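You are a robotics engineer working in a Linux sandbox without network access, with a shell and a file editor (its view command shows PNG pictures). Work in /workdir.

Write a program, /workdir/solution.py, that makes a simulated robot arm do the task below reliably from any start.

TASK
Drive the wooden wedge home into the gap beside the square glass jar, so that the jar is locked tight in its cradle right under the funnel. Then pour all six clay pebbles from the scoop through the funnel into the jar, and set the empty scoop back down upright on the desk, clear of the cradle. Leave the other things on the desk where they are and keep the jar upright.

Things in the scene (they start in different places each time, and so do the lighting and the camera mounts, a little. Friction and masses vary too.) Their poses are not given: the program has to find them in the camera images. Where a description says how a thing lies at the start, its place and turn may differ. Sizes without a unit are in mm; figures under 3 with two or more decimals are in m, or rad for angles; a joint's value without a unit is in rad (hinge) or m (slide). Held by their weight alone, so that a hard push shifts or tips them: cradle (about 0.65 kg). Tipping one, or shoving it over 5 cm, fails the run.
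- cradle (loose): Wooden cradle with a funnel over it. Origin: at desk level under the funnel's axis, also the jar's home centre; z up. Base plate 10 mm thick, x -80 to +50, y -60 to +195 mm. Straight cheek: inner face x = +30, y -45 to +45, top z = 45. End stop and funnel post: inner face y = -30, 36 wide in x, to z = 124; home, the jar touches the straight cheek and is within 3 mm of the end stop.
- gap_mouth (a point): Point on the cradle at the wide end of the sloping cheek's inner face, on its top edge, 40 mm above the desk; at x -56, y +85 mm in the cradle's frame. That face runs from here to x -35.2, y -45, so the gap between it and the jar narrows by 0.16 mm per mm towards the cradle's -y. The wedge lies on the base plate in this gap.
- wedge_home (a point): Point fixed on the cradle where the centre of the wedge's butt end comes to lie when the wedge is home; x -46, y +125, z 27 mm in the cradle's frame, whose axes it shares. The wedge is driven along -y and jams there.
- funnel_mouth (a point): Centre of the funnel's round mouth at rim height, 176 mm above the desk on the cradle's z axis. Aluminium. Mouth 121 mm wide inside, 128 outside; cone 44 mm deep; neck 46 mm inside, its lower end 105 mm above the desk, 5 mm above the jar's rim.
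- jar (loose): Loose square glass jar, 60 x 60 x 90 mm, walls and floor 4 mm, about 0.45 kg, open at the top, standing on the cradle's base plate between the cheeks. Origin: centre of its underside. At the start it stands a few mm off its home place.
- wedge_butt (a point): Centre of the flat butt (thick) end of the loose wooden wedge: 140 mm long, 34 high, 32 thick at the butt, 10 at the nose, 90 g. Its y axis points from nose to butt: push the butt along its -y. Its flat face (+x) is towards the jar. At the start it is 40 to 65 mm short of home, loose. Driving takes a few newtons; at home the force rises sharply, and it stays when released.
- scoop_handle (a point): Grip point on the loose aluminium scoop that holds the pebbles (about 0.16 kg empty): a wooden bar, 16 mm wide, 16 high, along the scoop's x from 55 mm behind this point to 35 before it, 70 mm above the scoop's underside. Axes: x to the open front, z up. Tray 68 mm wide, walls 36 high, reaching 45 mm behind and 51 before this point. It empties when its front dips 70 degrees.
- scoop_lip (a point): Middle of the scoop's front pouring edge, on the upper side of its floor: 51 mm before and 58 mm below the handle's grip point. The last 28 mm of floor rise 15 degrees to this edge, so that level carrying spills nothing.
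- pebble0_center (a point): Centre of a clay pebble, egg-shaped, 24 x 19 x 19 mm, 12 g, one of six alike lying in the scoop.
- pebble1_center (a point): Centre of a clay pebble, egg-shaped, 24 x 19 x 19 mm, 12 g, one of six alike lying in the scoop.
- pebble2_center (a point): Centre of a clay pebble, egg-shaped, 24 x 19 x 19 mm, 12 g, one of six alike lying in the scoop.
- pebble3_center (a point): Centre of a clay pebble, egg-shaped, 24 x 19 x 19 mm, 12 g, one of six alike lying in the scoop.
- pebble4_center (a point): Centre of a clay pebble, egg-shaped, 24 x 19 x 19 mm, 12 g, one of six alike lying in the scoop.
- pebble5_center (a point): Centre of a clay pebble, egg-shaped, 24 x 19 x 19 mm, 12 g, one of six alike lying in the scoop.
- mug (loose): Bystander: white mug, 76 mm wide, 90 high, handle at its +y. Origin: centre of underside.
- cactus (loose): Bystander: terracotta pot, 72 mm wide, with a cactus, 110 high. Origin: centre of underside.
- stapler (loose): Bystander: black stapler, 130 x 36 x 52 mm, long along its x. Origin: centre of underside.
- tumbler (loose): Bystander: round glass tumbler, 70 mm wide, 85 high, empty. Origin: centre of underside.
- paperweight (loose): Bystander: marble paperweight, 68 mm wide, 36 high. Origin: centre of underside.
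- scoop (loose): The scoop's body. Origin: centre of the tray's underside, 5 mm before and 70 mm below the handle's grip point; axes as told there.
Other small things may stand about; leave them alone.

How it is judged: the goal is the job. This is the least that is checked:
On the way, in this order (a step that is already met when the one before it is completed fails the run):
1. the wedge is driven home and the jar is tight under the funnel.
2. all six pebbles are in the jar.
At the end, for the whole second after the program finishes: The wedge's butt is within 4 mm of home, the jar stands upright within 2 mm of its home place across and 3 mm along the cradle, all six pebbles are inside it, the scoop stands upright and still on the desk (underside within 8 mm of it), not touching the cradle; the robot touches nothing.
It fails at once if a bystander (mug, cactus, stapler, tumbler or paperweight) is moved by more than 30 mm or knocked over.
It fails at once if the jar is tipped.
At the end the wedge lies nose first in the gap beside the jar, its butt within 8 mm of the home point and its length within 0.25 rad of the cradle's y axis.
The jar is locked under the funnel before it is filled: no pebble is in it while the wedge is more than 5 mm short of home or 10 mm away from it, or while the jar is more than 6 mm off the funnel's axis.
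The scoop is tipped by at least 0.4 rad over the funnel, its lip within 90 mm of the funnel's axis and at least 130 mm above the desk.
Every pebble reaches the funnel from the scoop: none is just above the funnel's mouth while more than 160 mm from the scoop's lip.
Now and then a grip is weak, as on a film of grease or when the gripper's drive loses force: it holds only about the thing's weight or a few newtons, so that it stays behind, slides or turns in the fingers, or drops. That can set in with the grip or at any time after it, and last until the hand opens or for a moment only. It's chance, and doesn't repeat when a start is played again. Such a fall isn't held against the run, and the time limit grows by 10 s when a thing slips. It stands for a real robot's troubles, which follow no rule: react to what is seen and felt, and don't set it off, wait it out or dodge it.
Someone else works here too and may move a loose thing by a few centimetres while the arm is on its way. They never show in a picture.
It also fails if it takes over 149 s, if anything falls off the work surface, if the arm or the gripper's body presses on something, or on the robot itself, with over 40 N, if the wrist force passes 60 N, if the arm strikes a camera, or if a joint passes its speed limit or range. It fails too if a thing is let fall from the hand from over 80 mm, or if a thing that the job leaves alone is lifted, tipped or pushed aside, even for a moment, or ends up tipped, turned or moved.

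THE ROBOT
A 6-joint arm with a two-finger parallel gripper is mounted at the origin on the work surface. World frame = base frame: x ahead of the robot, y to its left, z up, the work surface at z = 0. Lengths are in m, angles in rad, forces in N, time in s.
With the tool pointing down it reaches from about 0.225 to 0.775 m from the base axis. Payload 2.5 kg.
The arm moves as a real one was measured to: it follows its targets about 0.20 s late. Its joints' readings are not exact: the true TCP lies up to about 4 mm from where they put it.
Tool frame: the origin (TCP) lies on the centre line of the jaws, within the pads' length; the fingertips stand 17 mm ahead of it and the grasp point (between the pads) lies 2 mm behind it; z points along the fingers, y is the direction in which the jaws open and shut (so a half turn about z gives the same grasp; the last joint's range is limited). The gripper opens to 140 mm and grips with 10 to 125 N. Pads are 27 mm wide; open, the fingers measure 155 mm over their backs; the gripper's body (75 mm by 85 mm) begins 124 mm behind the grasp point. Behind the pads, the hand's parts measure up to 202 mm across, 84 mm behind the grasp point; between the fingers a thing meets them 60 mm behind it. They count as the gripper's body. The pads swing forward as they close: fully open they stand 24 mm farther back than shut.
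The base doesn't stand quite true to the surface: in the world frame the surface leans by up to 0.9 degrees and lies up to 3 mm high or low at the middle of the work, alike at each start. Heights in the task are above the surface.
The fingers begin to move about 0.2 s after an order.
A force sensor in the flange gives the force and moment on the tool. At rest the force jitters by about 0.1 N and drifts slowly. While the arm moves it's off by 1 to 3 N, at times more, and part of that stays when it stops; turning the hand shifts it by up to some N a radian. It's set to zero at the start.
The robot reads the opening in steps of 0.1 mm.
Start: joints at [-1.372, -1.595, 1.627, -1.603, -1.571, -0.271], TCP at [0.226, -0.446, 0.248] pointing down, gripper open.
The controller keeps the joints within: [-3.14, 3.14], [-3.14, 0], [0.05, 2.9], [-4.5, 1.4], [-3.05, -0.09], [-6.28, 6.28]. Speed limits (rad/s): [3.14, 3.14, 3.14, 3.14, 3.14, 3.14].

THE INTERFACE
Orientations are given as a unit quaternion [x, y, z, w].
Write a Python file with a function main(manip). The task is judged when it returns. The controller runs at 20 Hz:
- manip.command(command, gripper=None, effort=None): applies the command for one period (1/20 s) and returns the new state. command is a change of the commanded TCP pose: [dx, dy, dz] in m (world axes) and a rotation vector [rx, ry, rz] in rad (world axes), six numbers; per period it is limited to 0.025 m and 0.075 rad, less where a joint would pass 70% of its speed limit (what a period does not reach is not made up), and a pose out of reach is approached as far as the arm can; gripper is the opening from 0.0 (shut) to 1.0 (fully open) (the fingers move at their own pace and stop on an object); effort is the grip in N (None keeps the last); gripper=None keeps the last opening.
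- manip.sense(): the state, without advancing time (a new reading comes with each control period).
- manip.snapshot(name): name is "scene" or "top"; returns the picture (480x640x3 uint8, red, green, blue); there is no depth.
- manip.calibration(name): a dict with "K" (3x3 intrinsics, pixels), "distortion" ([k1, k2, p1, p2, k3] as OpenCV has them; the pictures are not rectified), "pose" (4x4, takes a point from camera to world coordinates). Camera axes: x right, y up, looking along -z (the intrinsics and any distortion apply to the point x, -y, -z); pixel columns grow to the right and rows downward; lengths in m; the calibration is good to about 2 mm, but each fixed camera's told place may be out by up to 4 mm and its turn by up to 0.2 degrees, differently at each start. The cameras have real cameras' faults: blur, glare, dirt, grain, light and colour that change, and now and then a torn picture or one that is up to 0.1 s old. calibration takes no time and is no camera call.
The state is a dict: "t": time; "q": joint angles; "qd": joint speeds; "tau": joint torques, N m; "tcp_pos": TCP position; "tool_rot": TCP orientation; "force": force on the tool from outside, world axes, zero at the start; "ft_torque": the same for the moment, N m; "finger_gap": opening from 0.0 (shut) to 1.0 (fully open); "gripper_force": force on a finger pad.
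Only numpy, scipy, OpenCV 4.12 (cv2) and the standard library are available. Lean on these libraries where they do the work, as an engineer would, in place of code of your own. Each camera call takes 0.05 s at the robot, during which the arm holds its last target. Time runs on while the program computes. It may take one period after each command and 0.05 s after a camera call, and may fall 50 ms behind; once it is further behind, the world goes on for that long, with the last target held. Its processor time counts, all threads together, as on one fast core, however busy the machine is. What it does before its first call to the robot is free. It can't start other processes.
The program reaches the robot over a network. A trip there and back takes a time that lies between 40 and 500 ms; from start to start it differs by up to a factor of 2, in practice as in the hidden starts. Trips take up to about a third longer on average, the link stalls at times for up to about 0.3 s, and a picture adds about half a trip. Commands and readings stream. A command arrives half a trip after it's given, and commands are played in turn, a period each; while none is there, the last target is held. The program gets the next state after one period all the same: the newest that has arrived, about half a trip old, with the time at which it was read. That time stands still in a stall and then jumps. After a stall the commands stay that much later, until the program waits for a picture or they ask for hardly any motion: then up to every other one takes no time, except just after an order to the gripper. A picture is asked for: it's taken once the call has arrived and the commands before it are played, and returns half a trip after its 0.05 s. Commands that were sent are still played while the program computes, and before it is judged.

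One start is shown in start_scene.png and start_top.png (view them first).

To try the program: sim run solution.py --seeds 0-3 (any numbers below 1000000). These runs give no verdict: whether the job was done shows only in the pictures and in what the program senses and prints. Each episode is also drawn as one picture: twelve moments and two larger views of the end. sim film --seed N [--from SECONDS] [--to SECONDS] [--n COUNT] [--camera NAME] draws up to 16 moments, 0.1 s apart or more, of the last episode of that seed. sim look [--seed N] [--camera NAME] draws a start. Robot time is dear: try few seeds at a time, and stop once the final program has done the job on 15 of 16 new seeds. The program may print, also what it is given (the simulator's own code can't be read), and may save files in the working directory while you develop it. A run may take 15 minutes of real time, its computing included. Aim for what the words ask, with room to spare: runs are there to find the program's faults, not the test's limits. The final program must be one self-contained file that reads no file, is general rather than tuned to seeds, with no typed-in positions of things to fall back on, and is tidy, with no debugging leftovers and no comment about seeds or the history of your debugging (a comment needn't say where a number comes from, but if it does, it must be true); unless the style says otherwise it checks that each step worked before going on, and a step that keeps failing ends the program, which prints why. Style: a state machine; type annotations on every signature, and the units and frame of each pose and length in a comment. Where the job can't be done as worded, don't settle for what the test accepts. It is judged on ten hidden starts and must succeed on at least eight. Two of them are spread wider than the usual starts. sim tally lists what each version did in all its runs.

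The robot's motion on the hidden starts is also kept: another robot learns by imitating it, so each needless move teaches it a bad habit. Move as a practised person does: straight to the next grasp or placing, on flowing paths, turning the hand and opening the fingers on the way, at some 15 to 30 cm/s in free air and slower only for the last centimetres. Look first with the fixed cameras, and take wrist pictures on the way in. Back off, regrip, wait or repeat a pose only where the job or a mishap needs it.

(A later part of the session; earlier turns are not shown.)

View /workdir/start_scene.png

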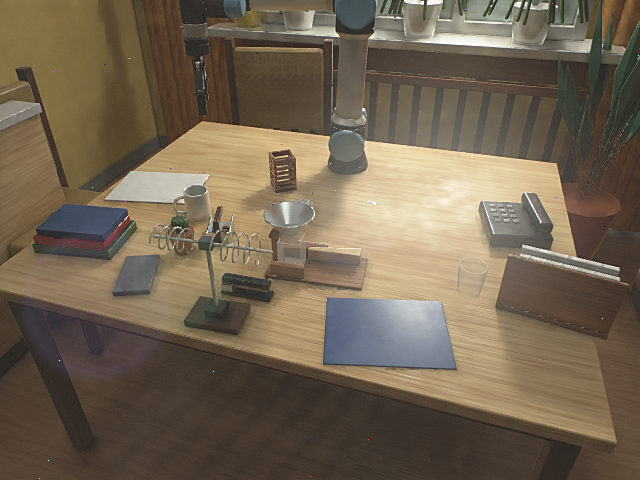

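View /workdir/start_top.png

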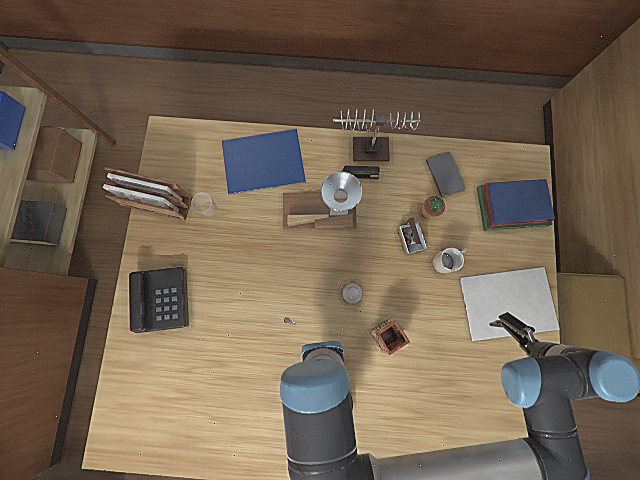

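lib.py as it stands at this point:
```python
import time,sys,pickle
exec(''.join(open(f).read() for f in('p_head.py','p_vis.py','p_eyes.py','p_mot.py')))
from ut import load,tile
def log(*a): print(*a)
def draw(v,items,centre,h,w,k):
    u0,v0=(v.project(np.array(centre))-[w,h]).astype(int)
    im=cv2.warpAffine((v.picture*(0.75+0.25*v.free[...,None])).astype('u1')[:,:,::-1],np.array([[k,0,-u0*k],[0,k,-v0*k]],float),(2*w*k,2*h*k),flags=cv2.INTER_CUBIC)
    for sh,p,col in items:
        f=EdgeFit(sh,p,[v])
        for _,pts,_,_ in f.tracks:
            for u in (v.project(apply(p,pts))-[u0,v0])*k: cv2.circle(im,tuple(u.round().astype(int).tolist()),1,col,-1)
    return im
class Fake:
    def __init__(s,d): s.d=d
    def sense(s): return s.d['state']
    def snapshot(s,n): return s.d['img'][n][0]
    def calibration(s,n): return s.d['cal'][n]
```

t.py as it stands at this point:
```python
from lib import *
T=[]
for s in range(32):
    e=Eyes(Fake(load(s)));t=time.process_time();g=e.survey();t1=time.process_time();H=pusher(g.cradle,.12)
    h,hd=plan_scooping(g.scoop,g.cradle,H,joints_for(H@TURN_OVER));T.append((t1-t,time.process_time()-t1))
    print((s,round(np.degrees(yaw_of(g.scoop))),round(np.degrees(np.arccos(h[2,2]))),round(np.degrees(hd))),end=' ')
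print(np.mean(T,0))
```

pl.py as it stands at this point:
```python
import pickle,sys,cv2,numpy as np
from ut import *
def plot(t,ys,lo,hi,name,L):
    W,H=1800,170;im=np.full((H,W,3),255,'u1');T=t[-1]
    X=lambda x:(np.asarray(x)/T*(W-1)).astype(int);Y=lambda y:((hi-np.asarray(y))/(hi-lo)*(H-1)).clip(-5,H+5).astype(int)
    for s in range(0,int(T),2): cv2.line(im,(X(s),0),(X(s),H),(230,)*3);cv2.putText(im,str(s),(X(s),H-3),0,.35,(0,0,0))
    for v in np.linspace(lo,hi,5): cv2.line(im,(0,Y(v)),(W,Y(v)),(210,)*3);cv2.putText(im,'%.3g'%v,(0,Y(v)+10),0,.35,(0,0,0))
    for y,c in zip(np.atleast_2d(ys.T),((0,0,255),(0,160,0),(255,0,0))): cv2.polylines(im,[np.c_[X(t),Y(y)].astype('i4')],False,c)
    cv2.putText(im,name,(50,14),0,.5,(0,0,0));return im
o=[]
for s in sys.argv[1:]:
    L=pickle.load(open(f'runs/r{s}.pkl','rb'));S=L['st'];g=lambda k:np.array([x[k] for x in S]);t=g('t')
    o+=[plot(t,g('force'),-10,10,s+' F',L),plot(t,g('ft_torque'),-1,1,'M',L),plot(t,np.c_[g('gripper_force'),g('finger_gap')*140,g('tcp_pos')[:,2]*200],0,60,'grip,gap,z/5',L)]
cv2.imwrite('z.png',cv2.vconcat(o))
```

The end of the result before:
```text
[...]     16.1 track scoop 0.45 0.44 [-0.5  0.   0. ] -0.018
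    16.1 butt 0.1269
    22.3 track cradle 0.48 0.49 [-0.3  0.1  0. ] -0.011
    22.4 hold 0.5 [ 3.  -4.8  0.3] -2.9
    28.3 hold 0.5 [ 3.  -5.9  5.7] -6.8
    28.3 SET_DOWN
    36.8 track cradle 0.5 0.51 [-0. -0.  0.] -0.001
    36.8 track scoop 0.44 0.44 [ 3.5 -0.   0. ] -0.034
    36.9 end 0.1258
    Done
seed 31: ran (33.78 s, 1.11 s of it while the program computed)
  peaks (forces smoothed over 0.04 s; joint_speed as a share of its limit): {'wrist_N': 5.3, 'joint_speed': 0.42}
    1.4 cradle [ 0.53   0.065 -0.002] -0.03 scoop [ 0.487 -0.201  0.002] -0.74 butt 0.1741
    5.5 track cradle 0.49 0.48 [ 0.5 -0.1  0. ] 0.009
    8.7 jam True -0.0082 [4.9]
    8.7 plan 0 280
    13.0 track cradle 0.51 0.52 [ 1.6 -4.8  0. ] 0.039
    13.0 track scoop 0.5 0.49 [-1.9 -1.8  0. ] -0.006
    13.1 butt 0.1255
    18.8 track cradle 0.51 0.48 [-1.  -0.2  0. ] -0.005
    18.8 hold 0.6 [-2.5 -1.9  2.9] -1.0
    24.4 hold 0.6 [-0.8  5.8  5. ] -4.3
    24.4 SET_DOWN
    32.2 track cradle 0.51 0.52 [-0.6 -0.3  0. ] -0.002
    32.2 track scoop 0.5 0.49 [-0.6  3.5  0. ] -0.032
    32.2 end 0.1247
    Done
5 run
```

```bash
cd /workdir; cat > t.py <<'E'
from lib import *
np.set_printoptions(suppress=True,linewidth=200,precision=1)
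for s in (27,29,30,31):
    L=pickle.load(open(f'runs/r{s}.pkl','rb'));S=L['st'];lg={a[0]:(i,a) for i,t,a in L['log']}
    zg=S[lg['CARRY'][0]]['tcp_pos'][2];F=np.array([x['force'] for x in S]);print(s,'peak at',S[np.linalg.norm(F-np.median(F,0),axis=1).argmax()]['t'],'carry',S[lg['CARRY'][0]]['t'])
    j=max(i for i,x in enumerate(S) if x['gripper_force']>20)
    for i in range(j-6,j+3): x=S[i];print('  ',np.array([x['t'],(x['tcp_pos'][2]-zg)*1e3,*x['force'],x['finger_gap']*140]))
    if s==30:
      for i in range(lg['CARRY'][0]-4,lg['CARRY'][0]+3): x=S[i];print('  g',np.array([x['t'],*x['force'],x['finger_gap']*140]))
E
python3 t.py
```

```text
27 peak at 17.8417 carry 16.7417
   [29.8  7.8 -1.9 -1.  -2.3 14.6]
   [29.8  4.4 -2.3 -1.  -2.6 14.6]
   [29.9  4.2 -2.  -1.  -2.4 14.6]
   [29.9  2.2 -1.6 -0.9 -2.5 14.6]
   [30.   1.5 -2.  -0.8 -2.2 14.6]
   [30.   1.1 -2.1 -1.1 -2.3 14.6]
   [30.1  0.8 -2.  -1.2 -2.3 14.6]
   [30.1  0.7 -2.2 -1.3 -1.3 16.8]
   [30.2  0.6 -1.9 -1.3 -0.8 28.6]
29 peak at 15.275 carry 15.425
   [ 29.1   5.8  -3.1 -10.6  -0.9  14.5]
   [ 29.2   4.2  -2.8 -10.7  -1.   14.5]
   [ 29.2   2.8  -2.9 -10.9  -1.   14.5]
   [ 29.3   2.   -2.8 -10.8  -1.2  14.5]
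   [ 29.3   1.5  -2.4 -11.   -1.2  14.5]
   [ 29.4   1.1  -2.6 -11.   -1.1  14.5]
   [ 29.4   0.9  -2.9 -10.9   0.9  14.5]
   [ 29.5   0.8  -2.5 -10.9   0.   18.5]
   [ 29.5   0.7  -2.6 -10.9   0.4  30.5]
30 peak at 34.05 carry 18.1083
   [33.7  5.7 -0.7 -0.8 -1.4 14.2]
   [33.8  4.3  0.2  1.6 16.5 14.2]
   [33.8  4.1  0.2  3.5 23.9 14.2]
   [33.9  3.9 -0.1  4.2 28.3 14.2]
   [34.   3.8 -0.3  4.4 31.9 14.2]
   [34.   3.7 -0.4  4.7 34.6 14.2]
   [34.   3.6  0.2  4.5 35.1 14.2]
   [34.1  3.  -1.2 -0.7  0.4 20.1]
   [34.1  1.4 -0.8 -0.7  0.1 32.5]
  g [17.9 -0.7 -1.3  1.  39.9]
  g [18.  -0.5 -1.3  1.  27.4]
  g [18.  -0.5 -1.5  0.9 21.2]
  g [18.1  0.4 -1.1  1.5 14.6]
  g [18.1 -0.1 -0.8  4.3 14.6]
  g [18.1 -0.4 -0.7  4.  14.6]
  g [18.1 -0.4 -0.7  4.  14.6]
31 peak at 14.875 carry 15.0167
   [29.5  3.8 -1.1  0.1 -1.1 14.5]
   [29.6  2.8 -1.1  0.1 -1.7 14.5]
   [29.6  2.4 -0.7  0.5 -1.6 14.5]
   [29.6  1.7 -0.7 -0.  -1.1 14.5]
   [29.7  1.4 -0.9  0.3 -1.1 14.5]
   [29.7  1.1 -1.1  0.8  1.1 14.5]
   [29.8  1.  -1.5  1.2  3.  14.5]
   [29.9  0.9 -1.   0.3  0.6 26.5]
   [29.9  0.8 -0.9  0.2  0.4 38.9]
```

```bash
cd /workdir; cat > t.py <<'E'
from lib import *
np.set_printoptions(suppress=True,linewidth=200,precision=3)
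for s in (3,4,5,8,10,12,25,26,28,30):
    L=pickle.load(open(f'runs/r{s}.pkl','rb'));S=L['st'];lg={a[0]:(i,a) for i,t,a in L['log'][::-1]}
    sc=frame(lg['cradle'][1][4],lg['cradle'][1][5]);z=np.array([x['tcp_pos'][2] for x in S]);F=np.array([x['force'] for x in S]);M=np.array([x['ft_torque'] for x in S])
    j=[i for i in range(200,len(S)-1) if S[i]['gripper_force']>20 and S[i+1]['gripper_force']<5][0 if s in(25,26) else -1]-1
    k=j+6;x=S[j];R=Rotation.from_quat(x['tool_rot']).as_matrix();fl=x['tcp_pos']-.2268*R[:,2]
    f=F[j]-F[k];m=M[j]-M[k];r=np.cross(f,m)/(f@f);r=r+f*((sc[2,3]-fl[2]-r[2])/f[2])
    print(s,f,'contact in scoop',apply(np.linalg.inv(sc),fl+r))
E
python3 t.py; python3 pl.py 30 28
```

View /workdir/z.png

```text
Traceback (most recent call last):
  File "/workdir/t.py", line 6, in <module>
    j=[i for i in range(200,len(S)-1) if S[i]['gripper_force']>20 and S[i+1]['gripper_force']<5][0 if s in(25,26) else -1]-1
      ~~~~~~~~~~~~~~~~~~~~~~~~~~~~~~~~~~~~~~~~~~~~~~~~~~~~~~~~~~~~~~~~~~~~~~~~~~~~~~~~~~~~~~~~~~^^^^^^^^^^^^^^^^^^^^^^^^^^
IndexError: list index out of range
```

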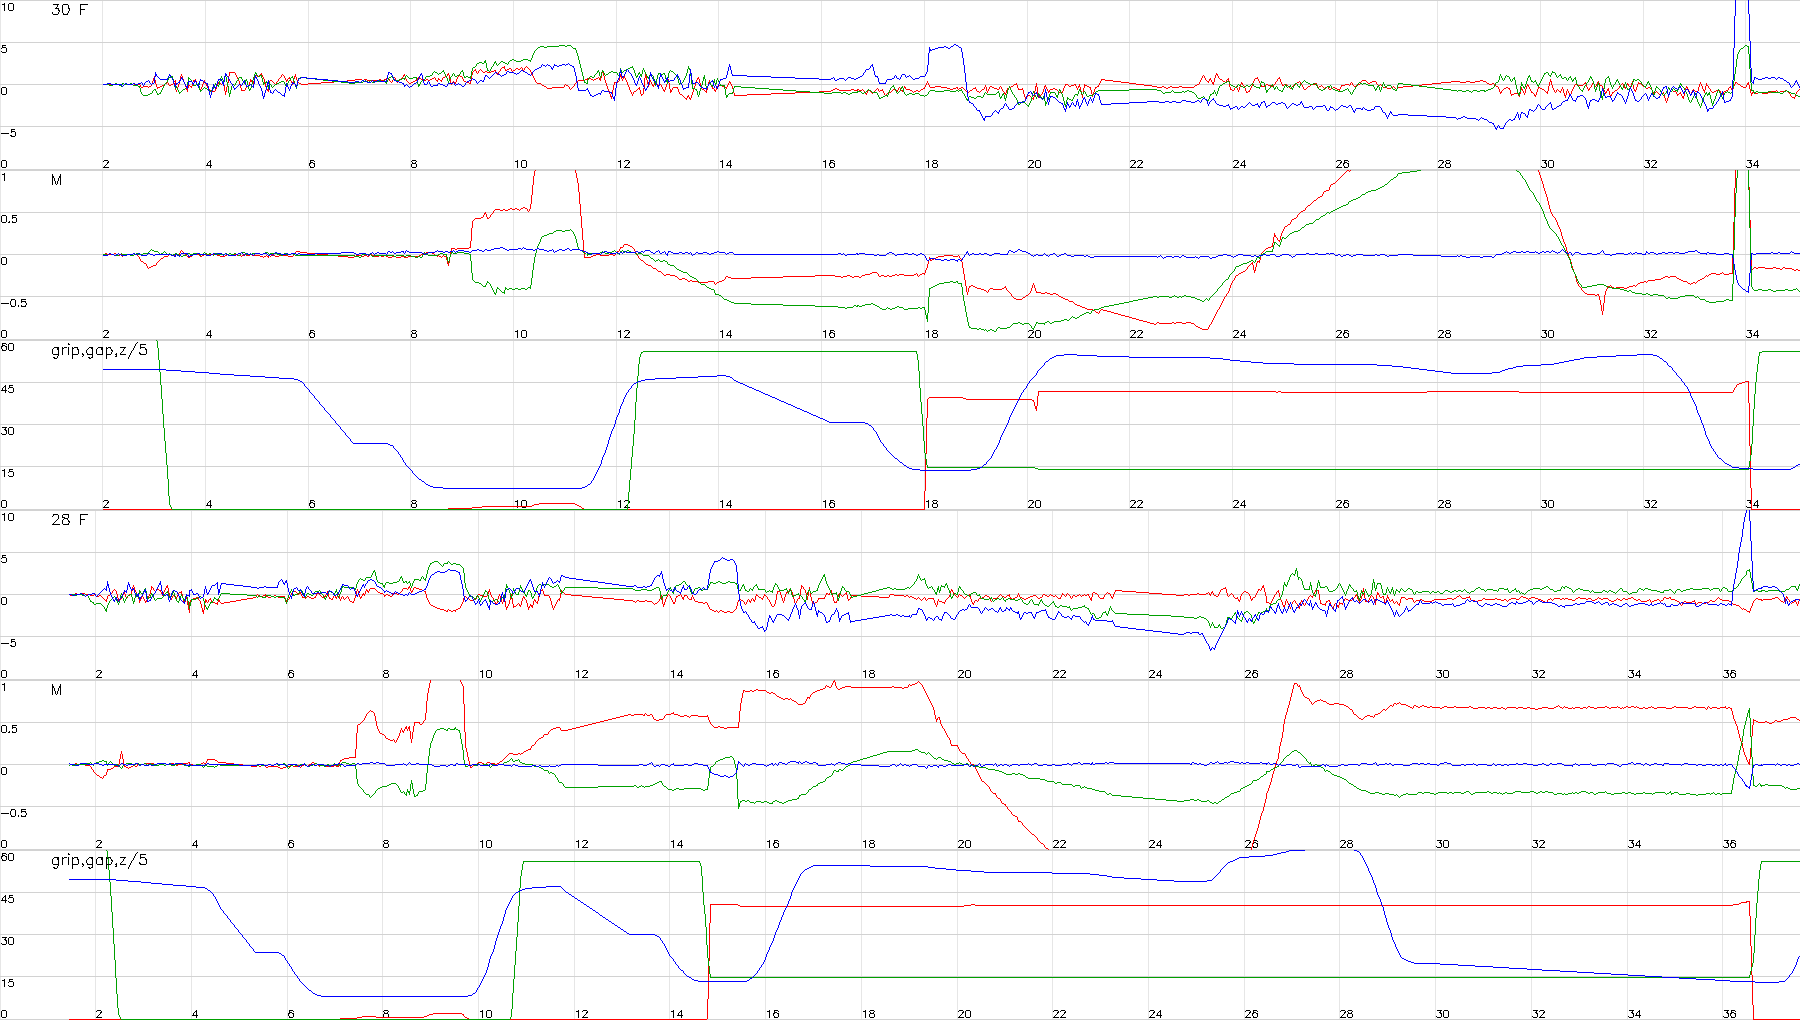

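```bash
cd /workdir; cat > t.py <<'E'
from lib import *
for s in [*range(3,22),*range(25,32)]:
    L=pickle.load(open(f'runs/r{s}.pkl','rb'));S=L['st'];g=np.array([x['gripper_force'] for x in S]);gap=np.array([x['finger_gap']*140 for x in S]);z=np.array([x['tcp_pos'][2] for x in S])
    on=np.flatnonzero(g>20);a=on[np.r_[0,np.flatnonzero(np.diff(on)>1)+1][-1]];b=on[-1]
    i=np.arange(a+3,b);i=i[(i<a+25)|(z[i]>z[a]+.01)]
    print(s,'F %.1f..%.1f step %.1f gap %.1f..%.1f'%(g[i].min(),g[i].max(),np.abs(np.diff(g[i])).max(),gap[i].min(),gap[i].max()),g[a-1:a+4].round(1),gap[a-1:a+4].round(1))
E
python3 t.py
```

```text
3 F 30.0..30.6 step 0.3 gap 14.9..14.9 [ 0.  30.6 30.6 30.6 30.6] [21.2 14.9 14.9 14.9 14.9]
4 F 32.1..33.2 step 0.2 gap 14.9..14.9 [16.  33.1 33.1 33.1 33.2] [15.2 14.9 14.9 14.9 14.9]
5 F 32.0..32.8 step 0.2 gap 14.9..14.9 [ 0.  32.8 32.8 32.8 32.8] [23.2 14.9 14.9 14.9 14.9]
6 F 30.9..31.8 step 0.2 gap 14.8..14.8 [ 0.  31.7 31.7 31.7 31.7] [19.1 14.8 14.8 14.8 14.8]
7 F 30.2..30.9 step 0.3 gap 14.9..14.9 [ 0.  30.5 30.9 30.9 30.9] [25.3 14.9 14.9 14.9 14.9]
8 F 31.0..31.6 step 0.2 gap 14.9..14.9 [ 0.1 31.6 31.6 31.6 31.6] [17.  14.9 14.9 14.9 14.9]
9 F 29.3..30.1 step 0.4 gap 14.9..14.9 [ 1.9 29.6 29.9 29.9 29.9] [25.3 14.9 14.9 14.9 14.9]
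10 F 29.2..30.0 step 0.5 gap 14.9..14.9 [ 0.5 29.7 29.9 29.9 29.9] [23.2 14.9 14.9 14.9 14.9]
11 F 30.8..31.6 step 0.2 gap 14.9..14.9 [ 0.  31.4 31.4 31.5 31.5] [42.  14.9 14.9 14.9 14.9]
12 F 29.1..30.1 step 0.4 gap 14.9..14.9 [ 0.3 29.8 29.8 29.8 29.8] [19.1 14.9 14.9 14.9 14.9]
13 F 29.8..30.4 step 0.3 gap 14.9..14.9 [ 0.  30.5 30.4 30.4 30.4] [19.1 14.9 14.9 14.9 14.9]
14 F 29.1..30.2 step 0.5 gap 14.9..15.0 [ 0.  29.2 29.6 29.6 29.6] [25.3 15.  15.  15.  15. ]
15 F 31.0..31.6 step 0.2 gap 14.9..14.9 [ 0.  31.3 31.5 31.6 31.6] [25.3 14.9 14.9 14.9 14.9]
16 F 31.6..32.7 step 0.3 gap 14.9..14.9 [ 0.2 32.6 32.6 32.6 32.6] [17.  14.9 14.9 14.9 14.9]
17 F 30.4..31.3 step 0.6 gap 14.9..14.9 [18.  31.2 31.3 31.3 31.3] [15.2 14.9 14.9 14.9 14.9]
18 F 30.7..31.6 step 0.3 gap 14.9..14.9 [ 0.1 31.5 31.5 31.6 31.6] [17.  14.9 14.9 14.9 14.9]
19 F 32.0..32.6 step 0.2 gap 14.8..14.8 [16.3 32.6 32.6 32.6 32.6] [15.2 14.8 14.8 14.8 14.8]
20 F 30.4..30.9 step 0.3 gap 14.9..14.9 [ 1.1 30.9 30.9 30.9 30.9] [25.3 14.9 14.9 14.9 14.9]
21 F 31.7..32.3 step 0.2 gap 14.9..14.9 [ 0.  32.2 32.3 32.3 32.3] [23.2 14.9 14.9 14.9 14.9]
25 F 40.7..41.3 step 0.3 gap 14.6..14.6 [19.4 41.2 41.3 41.3 41.3] [15.2 14.6 14.6 14.6 14.6]
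26 F 39.2..39.7 step 0.3 gap 14.8..14.8 [19.1 39.7 39.7 39.7 39.7] [15.2 14.8 14.8 14.8 14.8]
27 F 40.5..41.0 step 0.3 gap 14.6..14.6 [ 0.2 40.9 41.  41.  41. ] [17.  14.6 14.6 14.6 14.6]
28 F 39.9..40.6 step 0.3 gap 14.6..14.6 [ 0.  40.6 40.6 40.6 40.6] [23.2 14.6 14.6 14.6 14.6]
29 F 40.2..40.9 step 0.3 gap 14.5..14.5 [ 0.  21.3 40.8 40.9 40.9] [27.4 15.3 14.5 14.5 14.5]
30 F 34.9..41.8 step 6.9 gap 14.2..14.6 [ 0.  39.  39.4 39.4 39.4] [21.2 14.6 14.6 14.6 14.6]
31 F 39.3..40.3 step 0.4 gap 14.5..14.5 [ 0.3 39.8 40.  40.  40. ] [17.  14.5 14.5 14.5 14.5]
```

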